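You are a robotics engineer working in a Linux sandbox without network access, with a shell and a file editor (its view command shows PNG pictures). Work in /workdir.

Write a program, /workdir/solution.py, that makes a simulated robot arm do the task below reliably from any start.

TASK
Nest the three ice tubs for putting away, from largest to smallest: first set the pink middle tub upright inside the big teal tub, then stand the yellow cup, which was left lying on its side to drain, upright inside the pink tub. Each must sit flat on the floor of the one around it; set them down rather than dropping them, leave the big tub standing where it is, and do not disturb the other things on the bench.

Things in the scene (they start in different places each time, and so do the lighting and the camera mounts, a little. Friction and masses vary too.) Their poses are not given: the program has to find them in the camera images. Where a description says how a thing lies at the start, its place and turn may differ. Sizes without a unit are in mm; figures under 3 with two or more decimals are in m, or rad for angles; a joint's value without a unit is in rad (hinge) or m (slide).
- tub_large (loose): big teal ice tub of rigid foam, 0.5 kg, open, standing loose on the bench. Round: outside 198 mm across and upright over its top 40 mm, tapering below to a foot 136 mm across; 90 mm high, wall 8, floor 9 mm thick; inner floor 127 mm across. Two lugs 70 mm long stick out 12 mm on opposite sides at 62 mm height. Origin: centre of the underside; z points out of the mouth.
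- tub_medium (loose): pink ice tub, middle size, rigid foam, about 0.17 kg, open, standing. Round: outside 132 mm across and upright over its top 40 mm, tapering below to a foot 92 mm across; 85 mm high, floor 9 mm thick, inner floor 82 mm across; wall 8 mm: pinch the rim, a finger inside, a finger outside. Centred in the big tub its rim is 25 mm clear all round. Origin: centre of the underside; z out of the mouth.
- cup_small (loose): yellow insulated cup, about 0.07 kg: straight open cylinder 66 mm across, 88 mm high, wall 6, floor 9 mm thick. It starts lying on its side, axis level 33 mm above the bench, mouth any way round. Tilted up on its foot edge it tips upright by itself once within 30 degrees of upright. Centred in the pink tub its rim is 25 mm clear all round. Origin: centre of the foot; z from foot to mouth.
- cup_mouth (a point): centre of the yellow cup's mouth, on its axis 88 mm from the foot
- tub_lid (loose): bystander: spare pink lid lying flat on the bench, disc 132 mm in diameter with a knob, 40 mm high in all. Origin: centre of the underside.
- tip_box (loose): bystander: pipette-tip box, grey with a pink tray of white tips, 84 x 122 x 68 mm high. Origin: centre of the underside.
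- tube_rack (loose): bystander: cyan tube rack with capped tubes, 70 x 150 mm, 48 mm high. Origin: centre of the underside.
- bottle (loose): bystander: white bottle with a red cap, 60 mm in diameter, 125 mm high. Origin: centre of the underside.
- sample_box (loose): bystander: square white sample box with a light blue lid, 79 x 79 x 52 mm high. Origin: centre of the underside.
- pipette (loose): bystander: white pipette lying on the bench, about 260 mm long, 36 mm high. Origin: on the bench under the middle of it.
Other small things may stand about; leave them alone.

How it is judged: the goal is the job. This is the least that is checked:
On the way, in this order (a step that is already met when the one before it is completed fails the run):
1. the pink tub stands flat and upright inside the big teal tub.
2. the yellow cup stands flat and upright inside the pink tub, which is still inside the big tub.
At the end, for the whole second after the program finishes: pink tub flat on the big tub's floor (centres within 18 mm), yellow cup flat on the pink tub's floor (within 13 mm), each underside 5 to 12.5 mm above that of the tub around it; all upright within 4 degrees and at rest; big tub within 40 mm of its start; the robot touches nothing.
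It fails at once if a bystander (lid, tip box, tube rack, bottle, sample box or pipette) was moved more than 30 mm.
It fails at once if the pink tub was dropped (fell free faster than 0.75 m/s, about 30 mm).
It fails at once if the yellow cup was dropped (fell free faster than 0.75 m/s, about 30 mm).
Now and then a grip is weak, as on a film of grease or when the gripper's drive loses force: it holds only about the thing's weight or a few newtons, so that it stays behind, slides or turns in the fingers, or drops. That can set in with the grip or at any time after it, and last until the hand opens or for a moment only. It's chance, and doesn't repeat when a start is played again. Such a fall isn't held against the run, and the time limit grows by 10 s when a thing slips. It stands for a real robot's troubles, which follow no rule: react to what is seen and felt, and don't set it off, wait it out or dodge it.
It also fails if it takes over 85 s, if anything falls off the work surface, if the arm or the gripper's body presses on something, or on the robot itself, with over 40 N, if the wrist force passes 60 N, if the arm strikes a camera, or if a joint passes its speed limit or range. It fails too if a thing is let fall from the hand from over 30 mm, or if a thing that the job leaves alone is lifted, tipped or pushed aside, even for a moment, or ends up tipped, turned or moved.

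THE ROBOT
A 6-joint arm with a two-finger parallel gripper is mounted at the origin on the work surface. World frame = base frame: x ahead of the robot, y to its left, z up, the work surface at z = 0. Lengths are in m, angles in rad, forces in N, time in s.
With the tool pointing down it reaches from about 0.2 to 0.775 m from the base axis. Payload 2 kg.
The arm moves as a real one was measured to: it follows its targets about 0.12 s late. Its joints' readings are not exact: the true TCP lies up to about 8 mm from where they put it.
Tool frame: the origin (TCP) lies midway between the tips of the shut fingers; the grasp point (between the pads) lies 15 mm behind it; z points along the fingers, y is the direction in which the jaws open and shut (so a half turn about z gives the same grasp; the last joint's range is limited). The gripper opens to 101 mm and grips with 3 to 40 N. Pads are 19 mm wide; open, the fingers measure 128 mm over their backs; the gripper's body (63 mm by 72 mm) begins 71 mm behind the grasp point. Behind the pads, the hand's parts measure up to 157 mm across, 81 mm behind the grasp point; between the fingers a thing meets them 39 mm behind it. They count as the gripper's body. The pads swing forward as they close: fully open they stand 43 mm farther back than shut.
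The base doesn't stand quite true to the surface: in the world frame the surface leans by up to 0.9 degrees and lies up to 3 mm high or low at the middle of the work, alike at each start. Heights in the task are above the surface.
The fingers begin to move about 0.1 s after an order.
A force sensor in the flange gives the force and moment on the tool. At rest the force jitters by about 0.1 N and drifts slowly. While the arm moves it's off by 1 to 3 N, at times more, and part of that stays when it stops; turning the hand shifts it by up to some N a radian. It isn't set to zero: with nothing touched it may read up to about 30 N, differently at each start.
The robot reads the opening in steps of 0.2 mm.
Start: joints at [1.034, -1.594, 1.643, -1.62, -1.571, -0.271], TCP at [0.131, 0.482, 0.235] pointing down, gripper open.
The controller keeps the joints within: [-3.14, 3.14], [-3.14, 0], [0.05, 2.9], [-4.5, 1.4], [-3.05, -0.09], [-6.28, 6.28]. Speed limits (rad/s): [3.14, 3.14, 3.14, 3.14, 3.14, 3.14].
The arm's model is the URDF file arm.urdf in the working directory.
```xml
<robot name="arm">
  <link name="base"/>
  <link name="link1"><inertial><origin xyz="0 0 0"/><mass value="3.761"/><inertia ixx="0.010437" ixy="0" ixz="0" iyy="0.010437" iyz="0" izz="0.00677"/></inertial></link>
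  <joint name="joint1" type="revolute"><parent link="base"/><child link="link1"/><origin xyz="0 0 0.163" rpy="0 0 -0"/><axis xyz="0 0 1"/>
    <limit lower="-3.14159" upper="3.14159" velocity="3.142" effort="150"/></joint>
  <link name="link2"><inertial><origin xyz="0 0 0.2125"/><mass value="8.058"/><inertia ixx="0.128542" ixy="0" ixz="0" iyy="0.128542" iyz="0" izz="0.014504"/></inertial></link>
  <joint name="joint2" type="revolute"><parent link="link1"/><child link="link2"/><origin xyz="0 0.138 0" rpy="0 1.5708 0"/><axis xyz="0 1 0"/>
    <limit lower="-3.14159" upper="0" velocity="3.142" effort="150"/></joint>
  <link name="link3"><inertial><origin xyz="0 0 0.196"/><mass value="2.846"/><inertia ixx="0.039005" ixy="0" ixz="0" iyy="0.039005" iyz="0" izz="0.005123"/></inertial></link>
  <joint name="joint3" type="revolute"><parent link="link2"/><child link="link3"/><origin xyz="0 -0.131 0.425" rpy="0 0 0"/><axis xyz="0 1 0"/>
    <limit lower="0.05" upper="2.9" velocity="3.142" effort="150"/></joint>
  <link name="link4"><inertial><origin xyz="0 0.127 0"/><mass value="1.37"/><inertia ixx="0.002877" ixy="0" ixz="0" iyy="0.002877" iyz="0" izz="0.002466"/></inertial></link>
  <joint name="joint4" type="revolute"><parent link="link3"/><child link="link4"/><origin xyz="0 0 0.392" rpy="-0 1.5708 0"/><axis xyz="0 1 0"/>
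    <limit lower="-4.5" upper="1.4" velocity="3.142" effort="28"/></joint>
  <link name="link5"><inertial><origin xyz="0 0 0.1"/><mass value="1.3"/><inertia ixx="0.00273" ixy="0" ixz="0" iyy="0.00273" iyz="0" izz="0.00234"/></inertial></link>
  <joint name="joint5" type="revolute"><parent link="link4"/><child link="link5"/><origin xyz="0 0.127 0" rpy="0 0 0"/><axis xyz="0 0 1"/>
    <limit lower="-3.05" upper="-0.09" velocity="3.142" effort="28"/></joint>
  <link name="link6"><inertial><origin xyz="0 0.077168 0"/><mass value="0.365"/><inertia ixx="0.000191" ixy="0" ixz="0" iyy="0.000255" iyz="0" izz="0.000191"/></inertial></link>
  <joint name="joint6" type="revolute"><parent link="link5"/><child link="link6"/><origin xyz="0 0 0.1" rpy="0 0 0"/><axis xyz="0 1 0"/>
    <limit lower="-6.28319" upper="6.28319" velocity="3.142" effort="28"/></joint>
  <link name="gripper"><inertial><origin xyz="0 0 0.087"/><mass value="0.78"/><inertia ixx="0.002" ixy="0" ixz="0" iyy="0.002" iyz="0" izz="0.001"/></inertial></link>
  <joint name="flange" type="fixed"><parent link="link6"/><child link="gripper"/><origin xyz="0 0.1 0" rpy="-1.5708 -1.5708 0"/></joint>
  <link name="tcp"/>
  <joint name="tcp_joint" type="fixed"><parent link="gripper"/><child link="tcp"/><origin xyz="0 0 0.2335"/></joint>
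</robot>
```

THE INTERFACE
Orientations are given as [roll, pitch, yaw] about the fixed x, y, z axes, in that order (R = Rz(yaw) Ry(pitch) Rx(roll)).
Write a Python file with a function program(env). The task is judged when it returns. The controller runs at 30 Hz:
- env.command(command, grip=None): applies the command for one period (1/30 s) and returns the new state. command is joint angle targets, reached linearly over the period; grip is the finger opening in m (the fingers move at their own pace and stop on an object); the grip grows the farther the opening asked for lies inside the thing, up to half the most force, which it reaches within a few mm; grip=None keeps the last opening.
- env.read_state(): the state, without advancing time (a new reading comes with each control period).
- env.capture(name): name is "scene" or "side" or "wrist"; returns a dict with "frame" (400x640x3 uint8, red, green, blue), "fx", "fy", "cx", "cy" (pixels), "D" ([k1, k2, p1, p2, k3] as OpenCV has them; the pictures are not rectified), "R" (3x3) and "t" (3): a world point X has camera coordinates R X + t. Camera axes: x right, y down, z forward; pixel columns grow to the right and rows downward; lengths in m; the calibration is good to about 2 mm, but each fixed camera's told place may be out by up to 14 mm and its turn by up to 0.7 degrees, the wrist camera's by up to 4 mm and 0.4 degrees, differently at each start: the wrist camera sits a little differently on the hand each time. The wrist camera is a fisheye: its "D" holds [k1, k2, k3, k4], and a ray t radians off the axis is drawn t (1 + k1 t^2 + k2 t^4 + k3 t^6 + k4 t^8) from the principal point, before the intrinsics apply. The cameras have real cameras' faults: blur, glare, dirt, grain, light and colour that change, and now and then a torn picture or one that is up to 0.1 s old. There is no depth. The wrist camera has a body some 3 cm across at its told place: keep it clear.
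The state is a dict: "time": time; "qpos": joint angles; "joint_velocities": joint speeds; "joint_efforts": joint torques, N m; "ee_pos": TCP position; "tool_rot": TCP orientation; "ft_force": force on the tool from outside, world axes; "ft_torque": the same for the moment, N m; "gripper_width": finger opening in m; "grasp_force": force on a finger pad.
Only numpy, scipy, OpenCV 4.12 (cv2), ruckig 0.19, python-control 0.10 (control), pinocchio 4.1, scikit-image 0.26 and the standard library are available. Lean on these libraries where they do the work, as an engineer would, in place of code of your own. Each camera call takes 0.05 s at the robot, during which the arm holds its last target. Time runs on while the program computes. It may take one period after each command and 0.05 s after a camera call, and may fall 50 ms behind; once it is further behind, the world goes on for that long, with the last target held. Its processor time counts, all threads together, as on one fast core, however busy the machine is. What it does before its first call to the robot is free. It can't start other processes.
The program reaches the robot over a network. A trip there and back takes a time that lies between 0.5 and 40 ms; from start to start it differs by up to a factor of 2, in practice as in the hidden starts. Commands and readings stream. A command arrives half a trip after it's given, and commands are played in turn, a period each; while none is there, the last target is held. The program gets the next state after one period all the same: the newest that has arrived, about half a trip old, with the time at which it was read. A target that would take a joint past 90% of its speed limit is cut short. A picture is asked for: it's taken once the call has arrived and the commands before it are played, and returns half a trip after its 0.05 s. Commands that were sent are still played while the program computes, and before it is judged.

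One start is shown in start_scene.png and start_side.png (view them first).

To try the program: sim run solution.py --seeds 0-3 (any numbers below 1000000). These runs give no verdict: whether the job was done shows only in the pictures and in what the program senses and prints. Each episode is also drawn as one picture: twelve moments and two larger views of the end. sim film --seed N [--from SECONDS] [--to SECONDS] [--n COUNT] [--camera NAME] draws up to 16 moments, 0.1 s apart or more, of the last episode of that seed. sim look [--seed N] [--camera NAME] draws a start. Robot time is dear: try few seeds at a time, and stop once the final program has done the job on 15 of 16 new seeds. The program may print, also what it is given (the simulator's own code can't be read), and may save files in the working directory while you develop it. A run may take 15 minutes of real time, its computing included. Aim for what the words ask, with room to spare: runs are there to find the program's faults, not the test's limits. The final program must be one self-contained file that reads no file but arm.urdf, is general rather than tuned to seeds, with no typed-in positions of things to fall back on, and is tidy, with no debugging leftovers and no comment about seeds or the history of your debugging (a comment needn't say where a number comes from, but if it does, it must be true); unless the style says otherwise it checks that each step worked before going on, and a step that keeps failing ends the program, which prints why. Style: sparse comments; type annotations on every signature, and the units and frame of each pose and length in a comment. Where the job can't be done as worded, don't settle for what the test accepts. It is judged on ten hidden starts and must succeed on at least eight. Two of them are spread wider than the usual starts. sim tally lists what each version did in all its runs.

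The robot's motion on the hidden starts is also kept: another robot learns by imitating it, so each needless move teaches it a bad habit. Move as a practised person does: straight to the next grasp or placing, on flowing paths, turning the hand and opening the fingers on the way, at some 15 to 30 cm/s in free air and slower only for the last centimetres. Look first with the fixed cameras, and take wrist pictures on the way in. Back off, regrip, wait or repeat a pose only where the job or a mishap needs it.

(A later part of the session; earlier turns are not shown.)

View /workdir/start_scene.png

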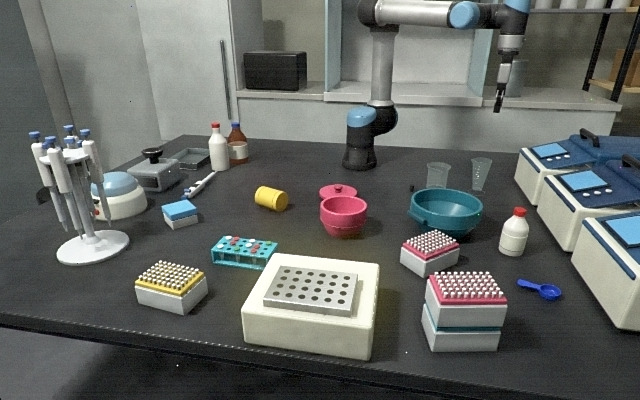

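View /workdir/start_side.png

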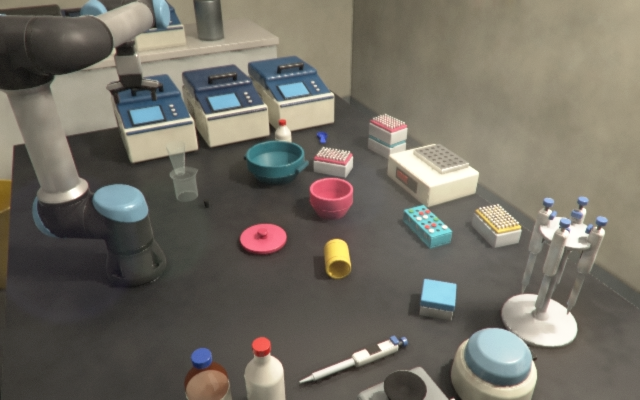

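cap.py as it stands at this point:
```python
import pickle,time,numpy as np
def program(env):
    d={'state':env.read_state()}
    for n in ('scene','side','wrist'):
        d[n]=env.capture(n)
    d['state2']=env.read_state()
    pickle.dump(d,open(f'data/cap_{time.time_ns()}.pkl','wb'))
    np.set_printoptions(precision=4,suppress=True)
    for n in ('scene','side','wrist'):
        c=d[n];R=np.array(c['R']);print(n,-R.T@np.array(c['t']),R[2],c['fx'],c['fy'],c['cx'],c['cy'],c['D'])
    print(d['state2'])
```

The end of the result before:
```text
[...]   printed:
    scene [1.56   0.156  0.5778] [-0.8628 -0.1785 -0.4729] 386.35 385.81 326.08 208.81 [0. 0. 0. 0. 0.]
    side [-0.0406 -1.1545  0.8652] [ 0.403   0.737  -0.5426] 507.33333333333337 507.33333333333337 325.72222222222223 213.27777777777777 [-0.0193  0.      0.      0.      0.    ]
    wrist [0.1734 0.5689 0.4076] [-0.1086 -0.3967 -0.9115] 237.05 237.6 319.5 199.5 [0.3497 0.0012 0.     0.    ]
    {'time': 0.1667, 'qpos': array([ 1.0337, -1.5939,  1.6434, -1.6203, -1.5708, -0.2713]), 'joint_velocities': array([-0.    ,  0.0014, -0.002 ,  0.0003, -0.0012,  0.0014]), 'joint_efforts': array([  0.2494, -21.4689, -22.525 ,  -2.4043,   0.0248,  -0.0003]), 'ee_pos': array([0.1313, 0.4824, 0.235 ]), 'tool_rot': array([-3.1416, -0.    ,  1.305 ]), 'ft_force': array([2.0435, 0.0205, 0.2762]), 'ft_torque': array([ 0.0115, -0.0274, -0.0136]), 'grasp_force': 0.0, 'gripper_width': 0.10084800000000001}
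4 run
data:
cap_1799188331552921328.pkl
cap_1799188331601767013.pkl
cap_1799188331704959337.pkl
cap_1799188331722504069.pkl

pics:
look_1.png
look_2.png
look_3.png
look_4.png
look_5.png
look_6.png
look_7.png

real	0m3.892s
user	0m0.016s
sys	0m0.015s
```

```bash
cd /workdir; sim run cap.py --seeds 4-23 2>&1 | grep -c ran; python -c "
import cv2,numpy as np,pickle,glob
D=[pickle.load(open(f,'rb')) for f in sorted(glob.glob('data/cap_*'))]
def m(n,crop,cols):
    im=[np.array(d[n]['frame'])[crop][:,:,::-1] for d in D]
    cv2.imwrite(f'm_{n}.png',np.vstack([np.hstack(im[i:i+cols]) for i in range(0,len(im),cols)]))
m('scene',np.s_[120:300,150:570],4);m('side',np.s_[90:380,150:490],6);m('wrist',np.s_[::2,::2],4)
"
```

View /workdir/m_scene.png

View /workdir/m_side.png

View /workdir/m_wrist.png

```text
20
```

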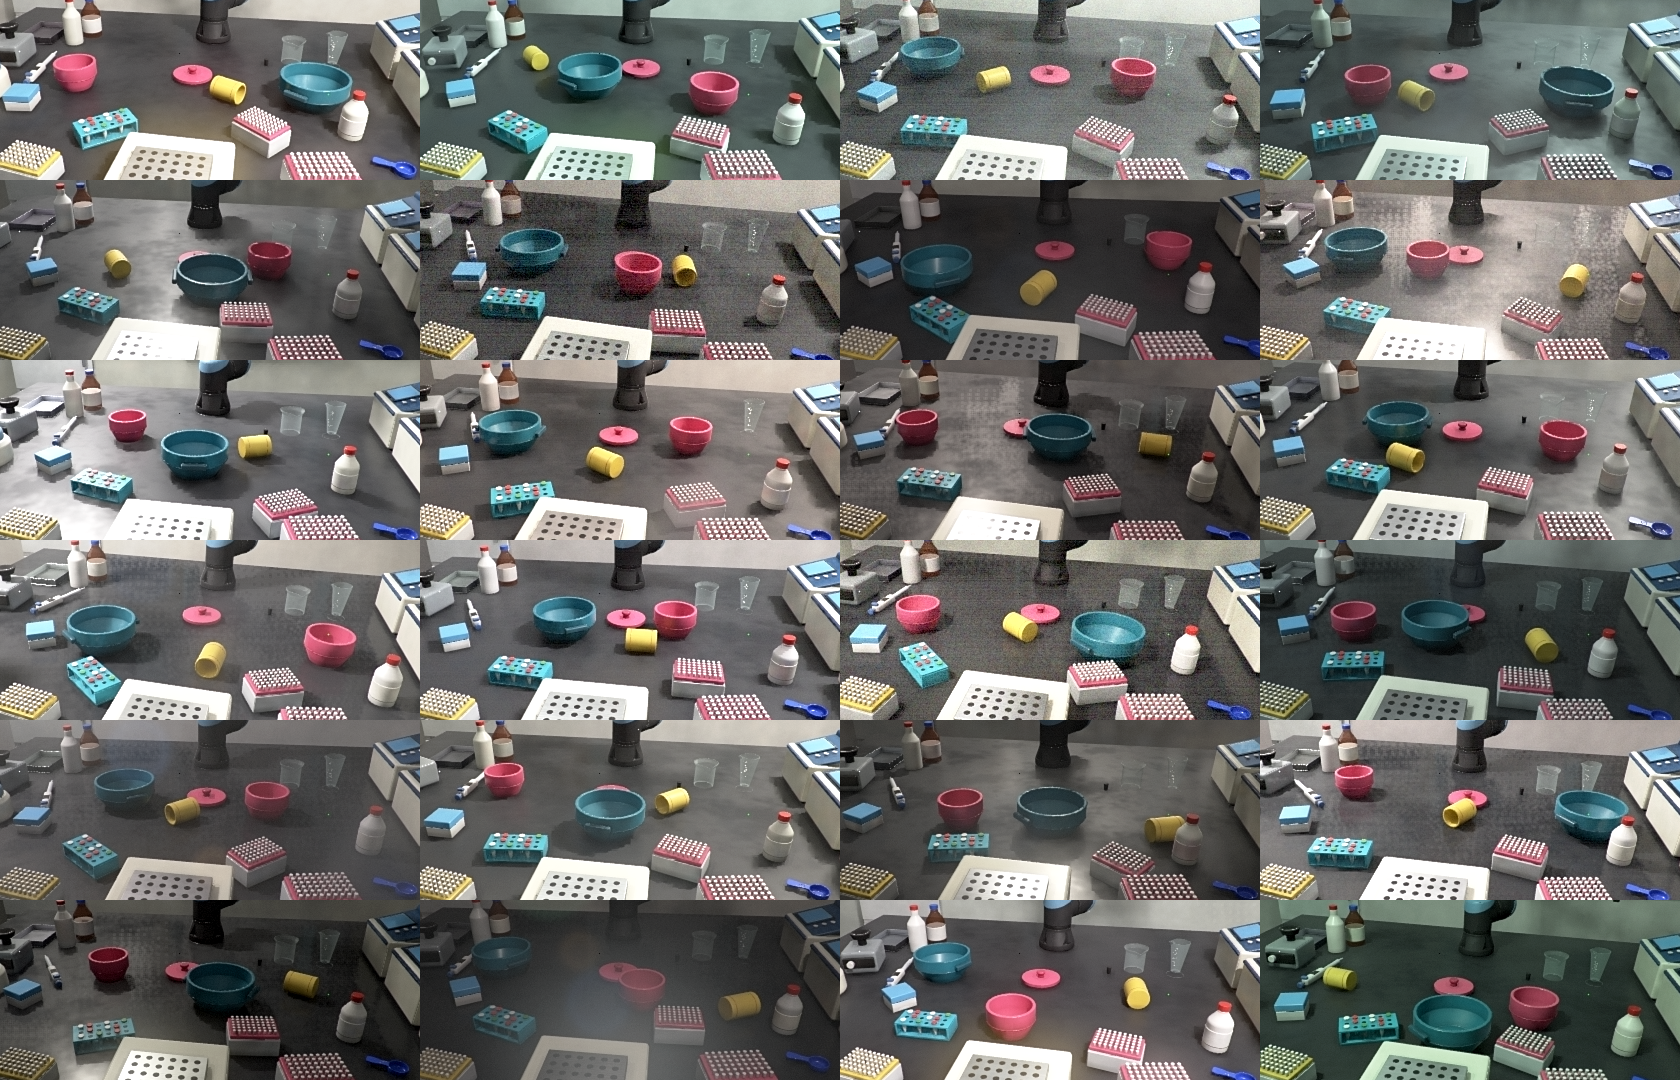

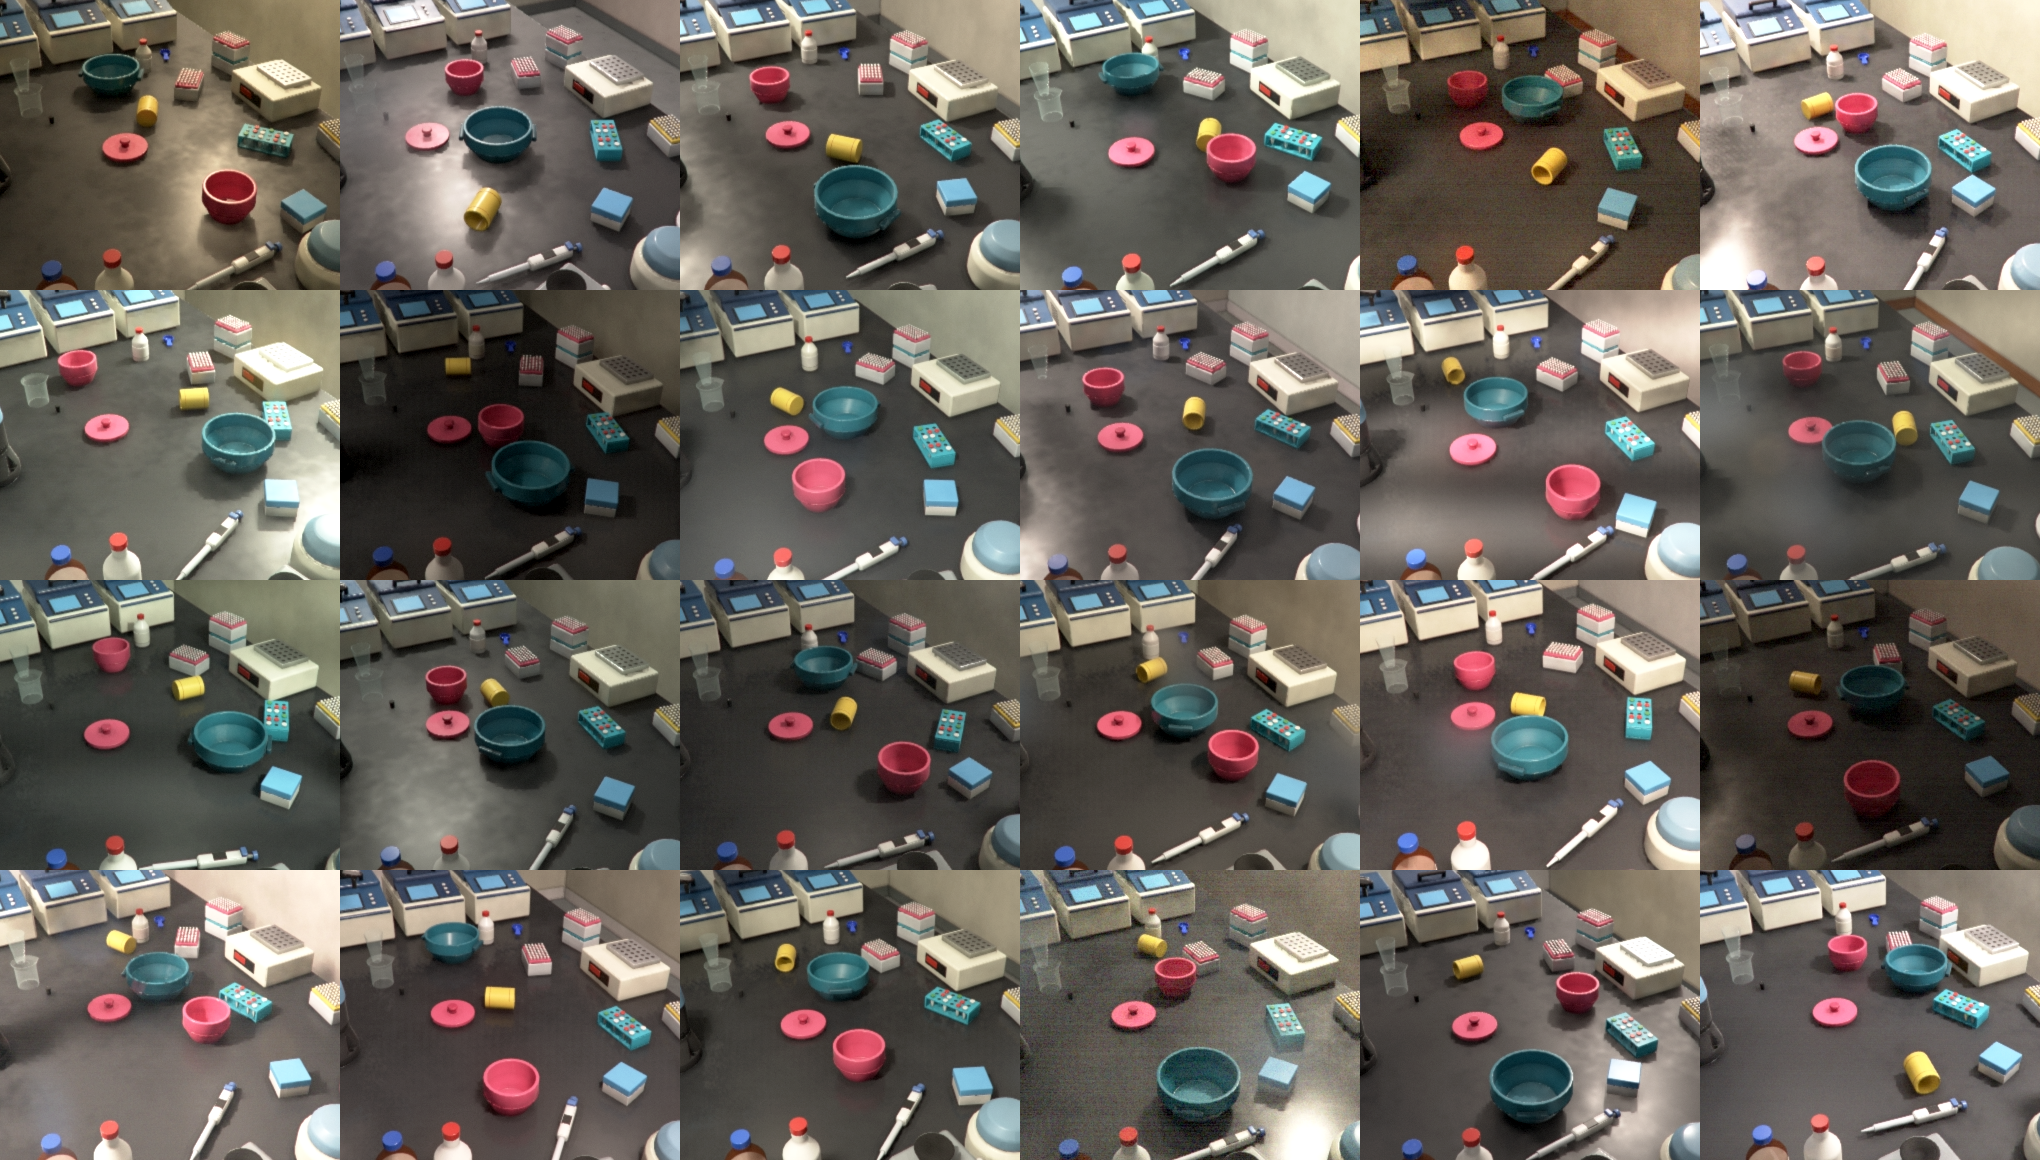

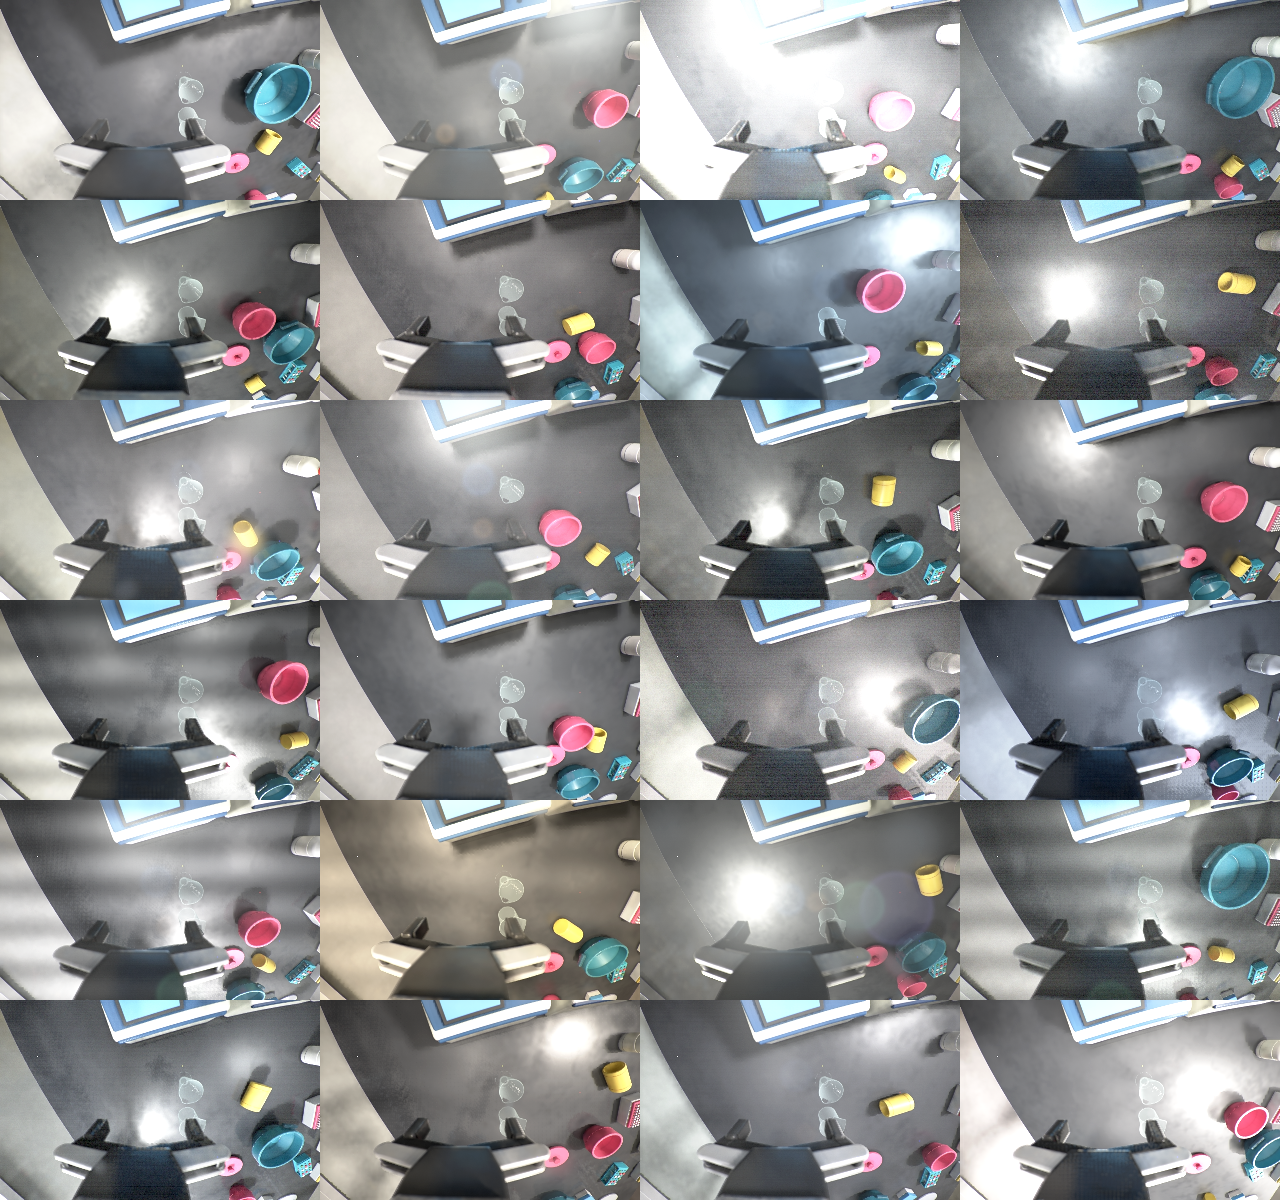

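```bash
cd /workdir; cat > probe.py <<'E'
import pickle,time,numpy as np,pinocchio as pin
M=pin.buildModelFromUrdf('arm.urdf');D=M.createData();F=M.getFrameId('tcp')
def ik(p,R,q):
    q=q.copy()
    for i in range(100):
        pin.framesForwardKinematics(M,D,q);T=D.oMf[F]
        e=np.r_[p-T.translation,pin.log3(R@T.rotation.T)]
        if np.linalg.norm(e)<1e-6:break
        J=pin.computeFrameJacobian(M,D,q,F,pin.LOCAL_WORLD_ALIGNED)
        d=np.linalg.solve(J.T@J+1e-5*np.eye(6),J.T@e);q+=d*min(1,.3/abs(d).max())
    return q
def program(env):
    L=[];C=[]
    q=np.array(env.read_state()['qpos'])
    def cmd(q,g=None):
        s=env.command(q,g);L.append((q.copy(),g,s))
    def cap(n,tag):
        c=env.capture(n);C.append((n,tag,c,env.read_state(),len(L)))
    def go(q0,q1,T,caps=0):
        n=int(T*30)
        for i in range(1,n+1):
            u=i/n;cmd(q0+(q1-q0)*(10*u**3-15*u**4+6*u**5))
            if caps and i%caps==0:cap('wrist','mv')
    c=env.capture('side');cp=-np.array(c['R']).T@np.array(c['t'])
    p=np.array([.17,-.77,.52]);d=p+[0,0,.05]-cp;d/=np.linalg.norm(d)
    y=np.cross([0,0,-1],d);y/=np.linalg.norm(y);R=np.c_[d,y,np.cross(d,y)]
    q1=ik(p,R,np.array([-1.5,-1.2,1,-1.8,-1.57,-2.6]));print(q1)
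    go(q,q1,4,12)
    for g in (.101,.088,.066,.04,.02,.008,0):
        for i in range(18):cmd(q1,g)
        cap('side',g);cap('wrist',g)
    q2=q1+[0,0,0,0,0,np.pi/2];go(q1,q2,1.3)
    for i in range(25):cmd(q2,.066)
    cap('side','x')
    pickle.dump((L,C),open('data/probe.pkl','wb'))
E
sim run probe.py --seeds 3 2>&1; python -c "
import cv2,numpy as np,pickle
from scipy.spatial.transform import Rotation as Ro
L,C=pickle.load(open('data/probe.pkl','rb'))
ims=[]
for n,tag,c,s,k in C:
    if n!='side':continue
    R=Ro.from_euler('xyz',s['tool_rot']).as_matrix()
    a,b=np.meshgrid(np.arange(-100,100,.4),np.arange(-220,20,.4))
    P=s['ee_pos']+a[...,None]/1e3*R[:,0 if tag=='x' else 1]+b[...,None]/1e3*R[:,2]
    X=P@np.array(c['R']).T+c['t'];u=X[...,0]/X[...,2]*c['fx']+c['cx'];v=X[...,1]/X[...,2]*c['fy']+c['cy']
    im=cv2.remap(np.array(c['frame'])[:,:,::-1].copy(),u.astype('f4'),v.astype('f4'),cv2.INTER_CUBIC)
    im=(255*(im/255)**.6).astype('u1')
    for x in range(0,500,50):
      for y in range(0,600,50):cv2.circle(im,(x,y),1,(0,0,255) if x!=250 and y!=550 else (0,255,0),-1)
    cv2.putText(im,f'{tag} {s[\"gripper_width\"]:.4f}',(5,20),0,.6,(0,255,255));ims.append(im)
cv2.imwrite('m.png',np.vstack([np.hstack(ims[:4]),np.hstack(ims[4:])]))
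w=[np.array(c['frame'])[:,:,::-1] for n,t,c,s,k in C if n=='wrist']
cv2.imwrite('m2.png',np.vstack([np.hstack([w[i] for i in r]) for r in ((2,3,4),(10,11,12),(13,14,15))]))
print([round(s['gripper_width']*1e3) for q,g,s in L[-25:]])
" 2>&1
```

View /workdir/m.png

View /workdir/m2.png

```text
seed 3: ran (13.22 s)
  peaks (forces smoothed over 0.04 s; joint_speed as a share of its limit): {'wrist_N': 5.98, 'joint_speed': 0.7}
  printed:
    [-1.37113569 -0.93851897  0.26323698 -1.37079277 -1.93918381 -2.53102344]
seed 3 drawn, picture: /workdir/pics/film_25_3.png
1 run
[0, 0, 0, 2, 6, 10, 15, 19, 23, 27, 32, 36, 40, 44, 48, 53, 57, 61, 65, 66, 66, 66, 66, 66, 66]
```

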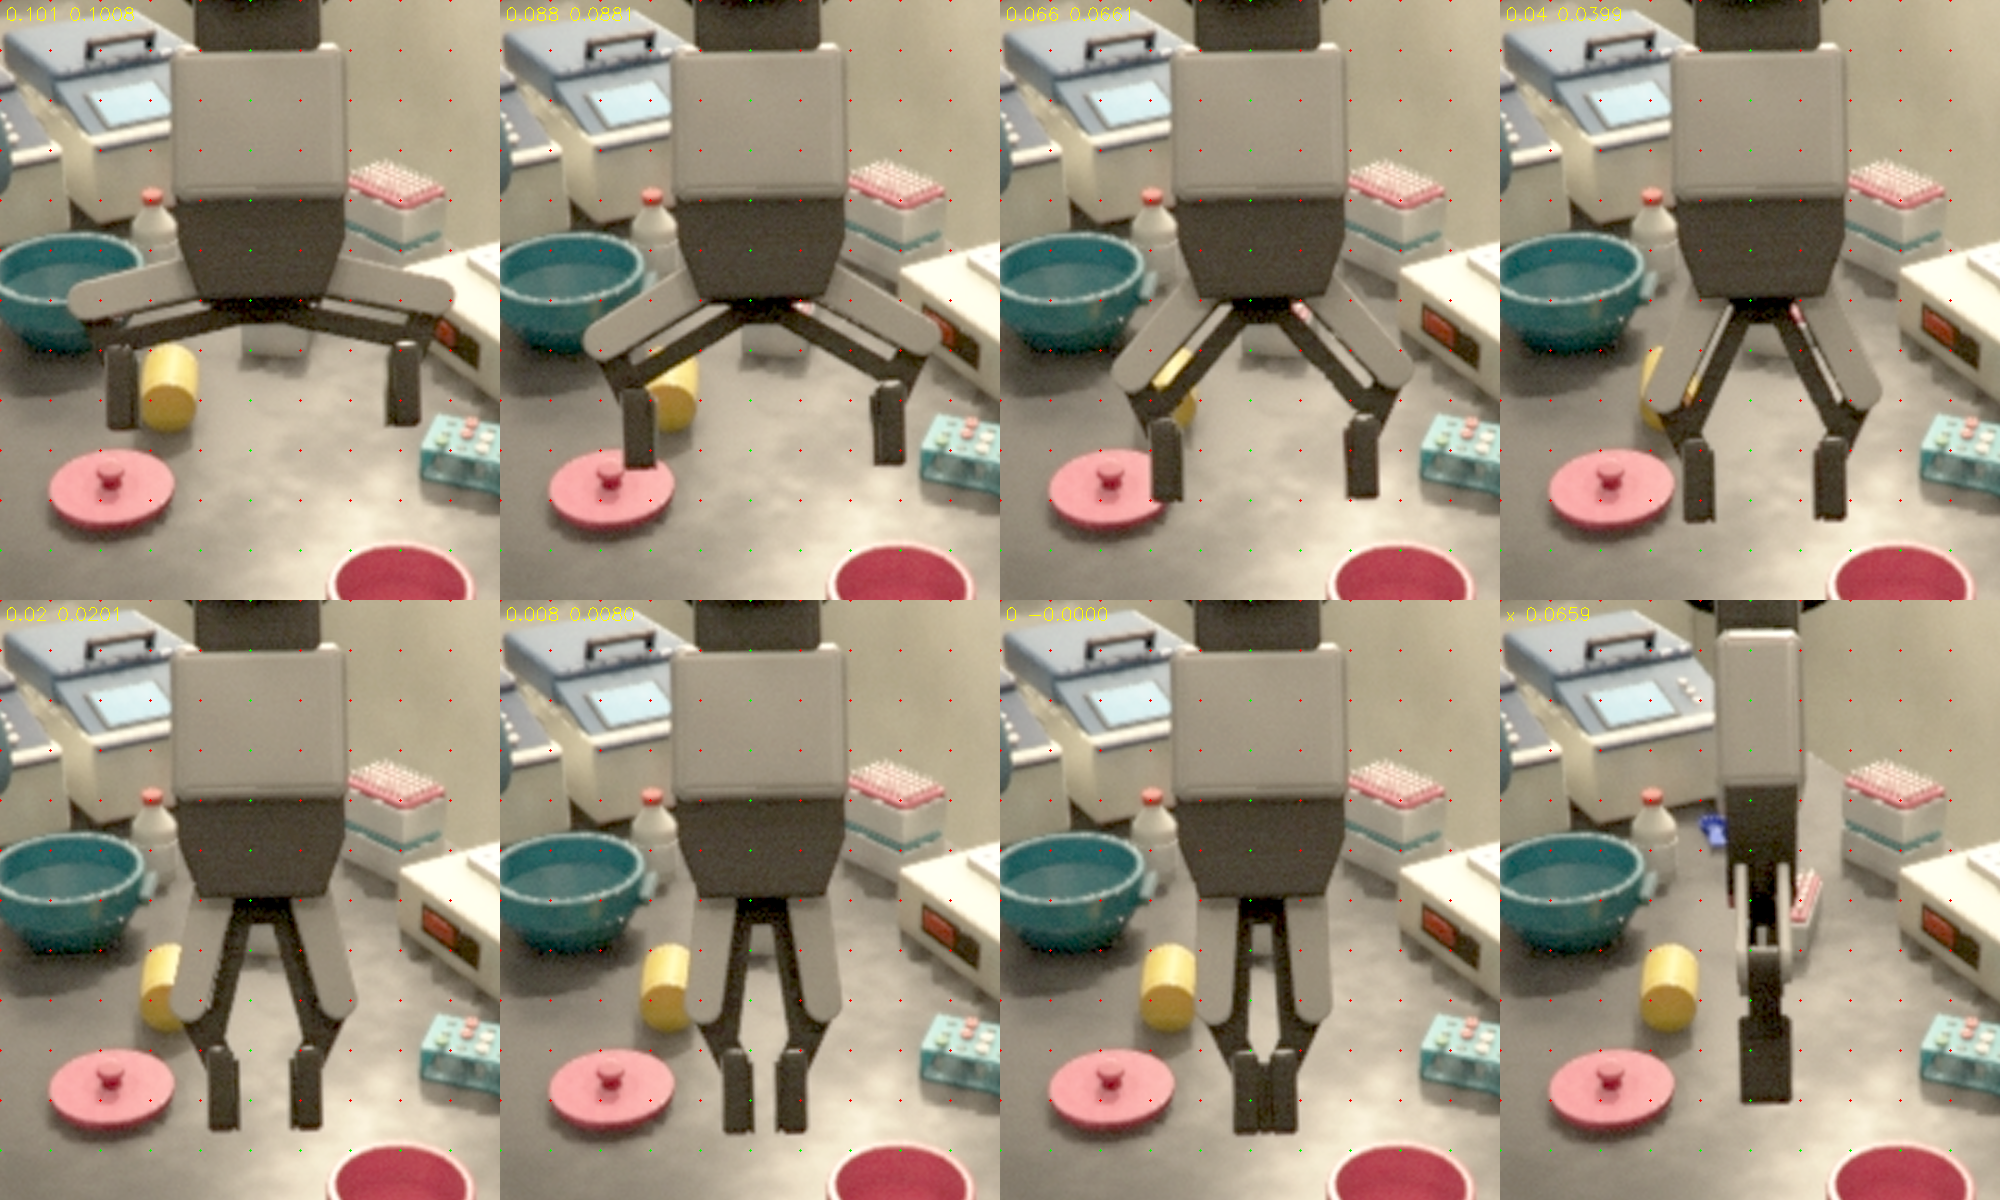

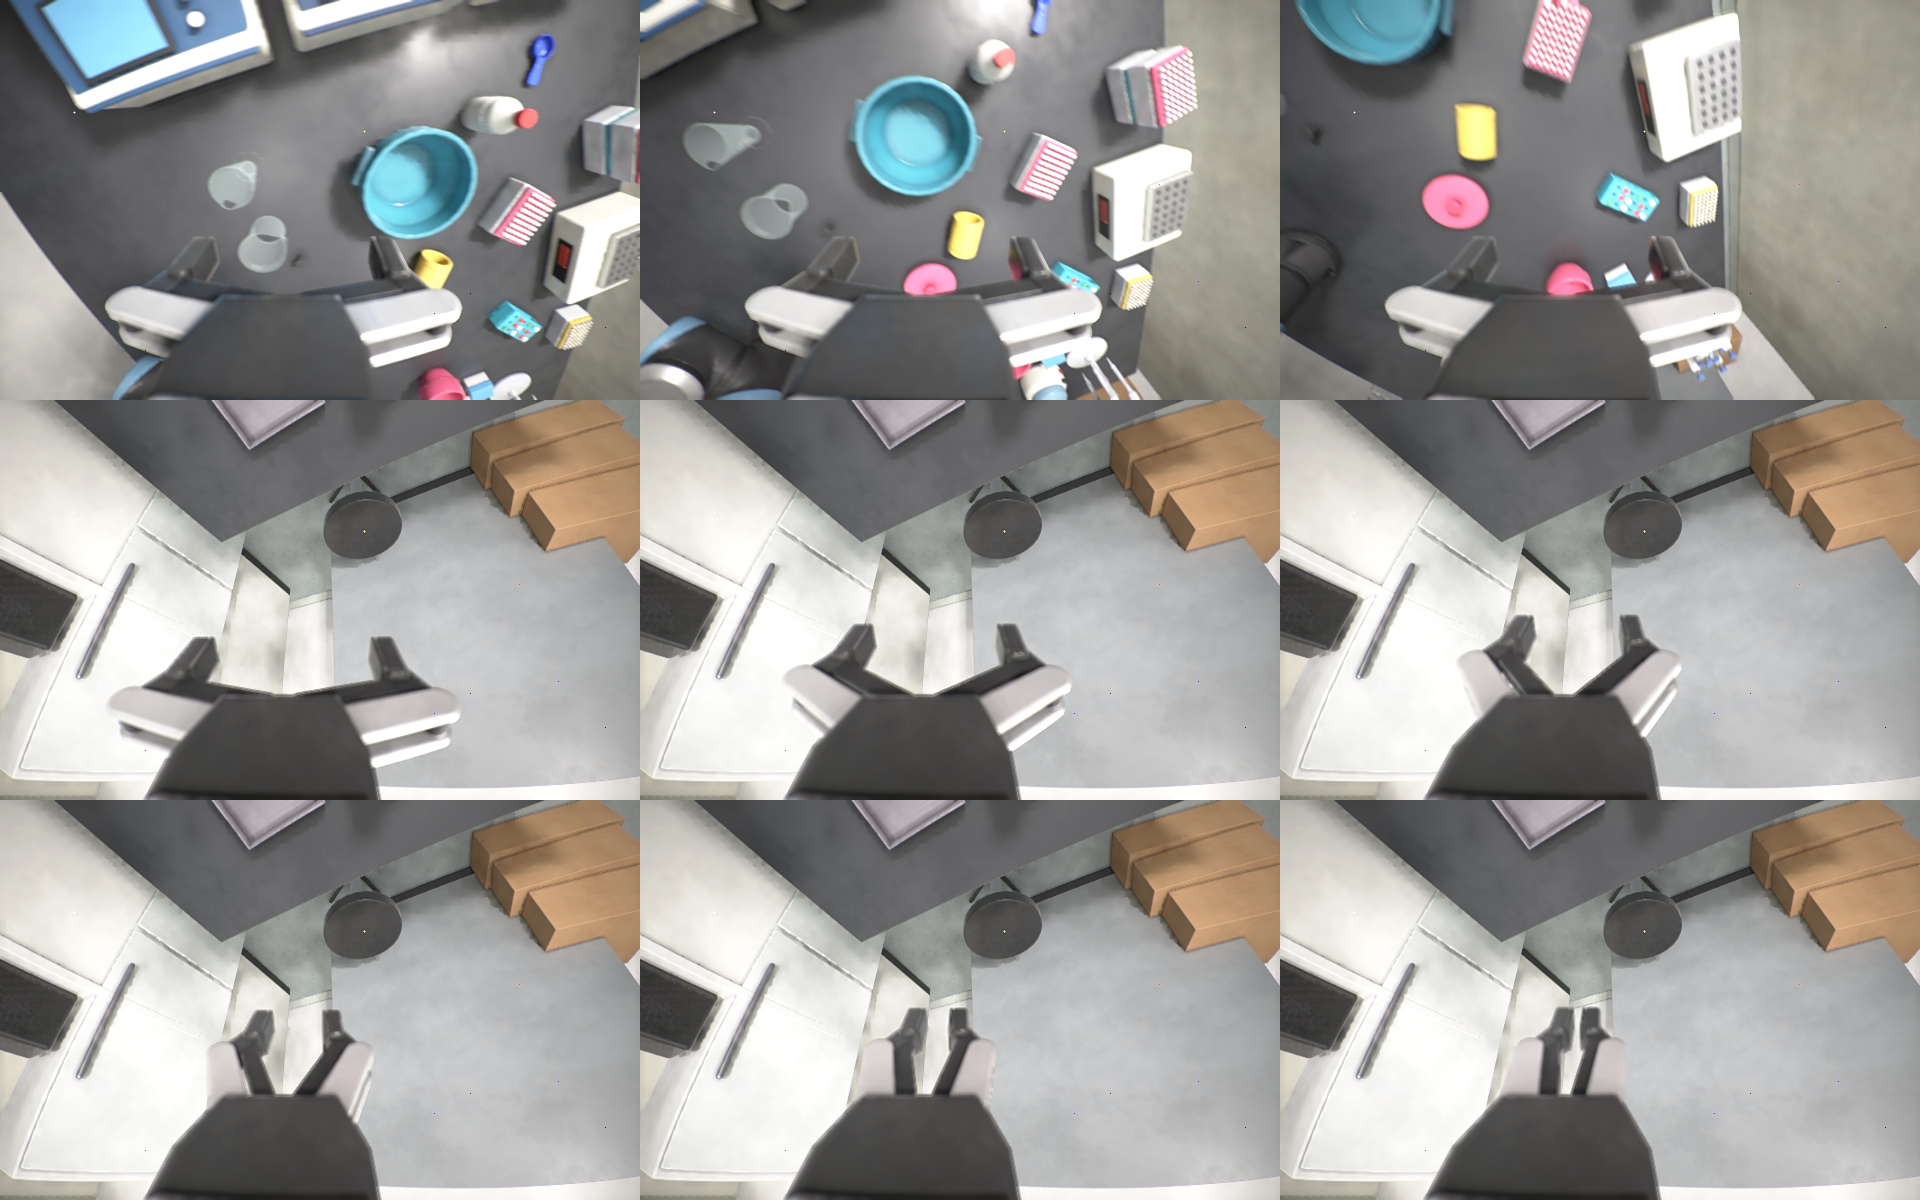

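```bash
cd /workdir; cat > a1.py <<'E'
import cv2,numpy as np,pickle,glob
import matplotlib;matplotlib.use('Agg');import matplotlib.pyplot as P
from scipy.spatial.transform import Rotation as Ro
np.set_printoptions(precision=4,suppress=True)
L,C=pickle.load(open('data/probe.pkl','rb'))
t=np.array([s['time'] for q,g,s in L])
f,a=P.subplots(4,1,figsize=(14,11))
a[0].plot(t,[q[0] for q,g,s in L],'.-',t,[s['qpos'][0] for q,g,s in L],'.-')
a[1].plot(t,[s['joint_velocities'][0] for q,g,s in L],'.-')
a[2].plot(t,[s['ft_force'] for q,g,s in L]);a[3].plot(t,[s['ft_torque'] for q,g,s in L]);a[0].set_xlim(0,6);a[1].set_xlim(0,6)
P.savefig('m.png')
for n,tag,c,s,k in C:
    if n=='wrist':
        R=Ro.from_euler('xyz',s['tool_rot']).as_matrix();Rc=np.array(c['R']);p=-Rc.T@c['t']
        print(tag,s['time'],L[k-1][2]['time'],R.T@(p-s['ee_pos']),s['grasp_force'])
print(Rc@R,c.keys())
D=[pickle.load(open(f,'rb')) for f in sorted(glob.glob('data/cap_*'))]
def hs(fr):
    im=cv2.GaussianBlur(np.array(fr),(0,0),1).astype('f4')
    s=im[100::4,::4].reshape(-1,3)+5;g=np.median(s/s.mean(1,keepdims=True),0)
    im/=g;h=cv2.cvtColor(im,cv2.COLOR_RGB2HSV);h[...,2]=np.clip(h[...,1]*h[...,2]/(h[...,2]+20)*2,0,1);h[...,1]=1
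    return (cv2.cvtColor(h,cv2.COLOR_HSV2BGR)*255).astype('u1')
im=[np.hstack([hs(d['scene']['frame'])[100:350,150:570],hs(d['side']['frame'])[100:350,150:490],hs(d['wrist']['frame'])[150:,400:]]) for d in [D[i] for i in (0,2,4,5,7,14,16,18,21,23)]]
cv2.imwrite('m2.png',np.vstack([np.hstack(im[i:i+2]) for i in range(0,10,2)]))
E
python a1.py 2>&1
```

View /workdir/m.png

View /workdir/m2.png

```text
mv 0.525 0.4583 [ 0.0938  0.0148 -0.1718] 0.0
mv 0.9833 0.925 [ 0.0931  0.0067 -0.1701] 0.0
mv 1.4417 1.3833 [ 0.0972 -0.0042 -0.1694] 0.0
mv 1.9083 1.8417 [ 0.1124 -0.0144 -0.1721] 0.0
mv 2.375 2.3083 [ 0.1301 -0.0067 -0.1781] 0.0
mv 2.8333 2.775 [ 0.131   0.013  -0.1819] 0.0
mv 3.2917 3.2333 [ 0.1229  0.0262 -0.1828] 0.0
mv 3.7583 3.6917 [ 0.112   0.0296 -0.1809] 0.0
mv 4.225 4.1583 [ 0.1004  0.0234 -0.176 ] 0.0
mv 4.6833 4.625 [ 0.0948  0.0182 -0.1728] 0.0
0.101 5.4 5.2833 [ 0.0945  0.0179 -0.1726] 0.0
0.088 6.1167 6.0 [ 0.0945  0.0179 -0.1726] 0.0
0.066 6.8333 6.7167 [ 0.0945  0.0179 -0.1726] 0.0
0.04 7.5583 7.4333 [ 0.0945  0.0179 -0.1726] 0.0
0.02 8.275 8.1583 [ 0.0945  0.0179 -0.1726] 0.0
0.008 9.0 8.875 [ 0.0945  0.0179 -0.1727] 0.0
0 9.7167 9.6 [ 0.0945  0.0179 -0.1726] 0.0
[[-0.0008  1.      0.0003]
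 [-0.9115 -0.0006 -0.4113]
 [-0.4113 -0.0006  0.9115]] dict_keys(['frame', 'fx', 'fy', 'cx', 'cy', 'D', 'R', 't'])
```

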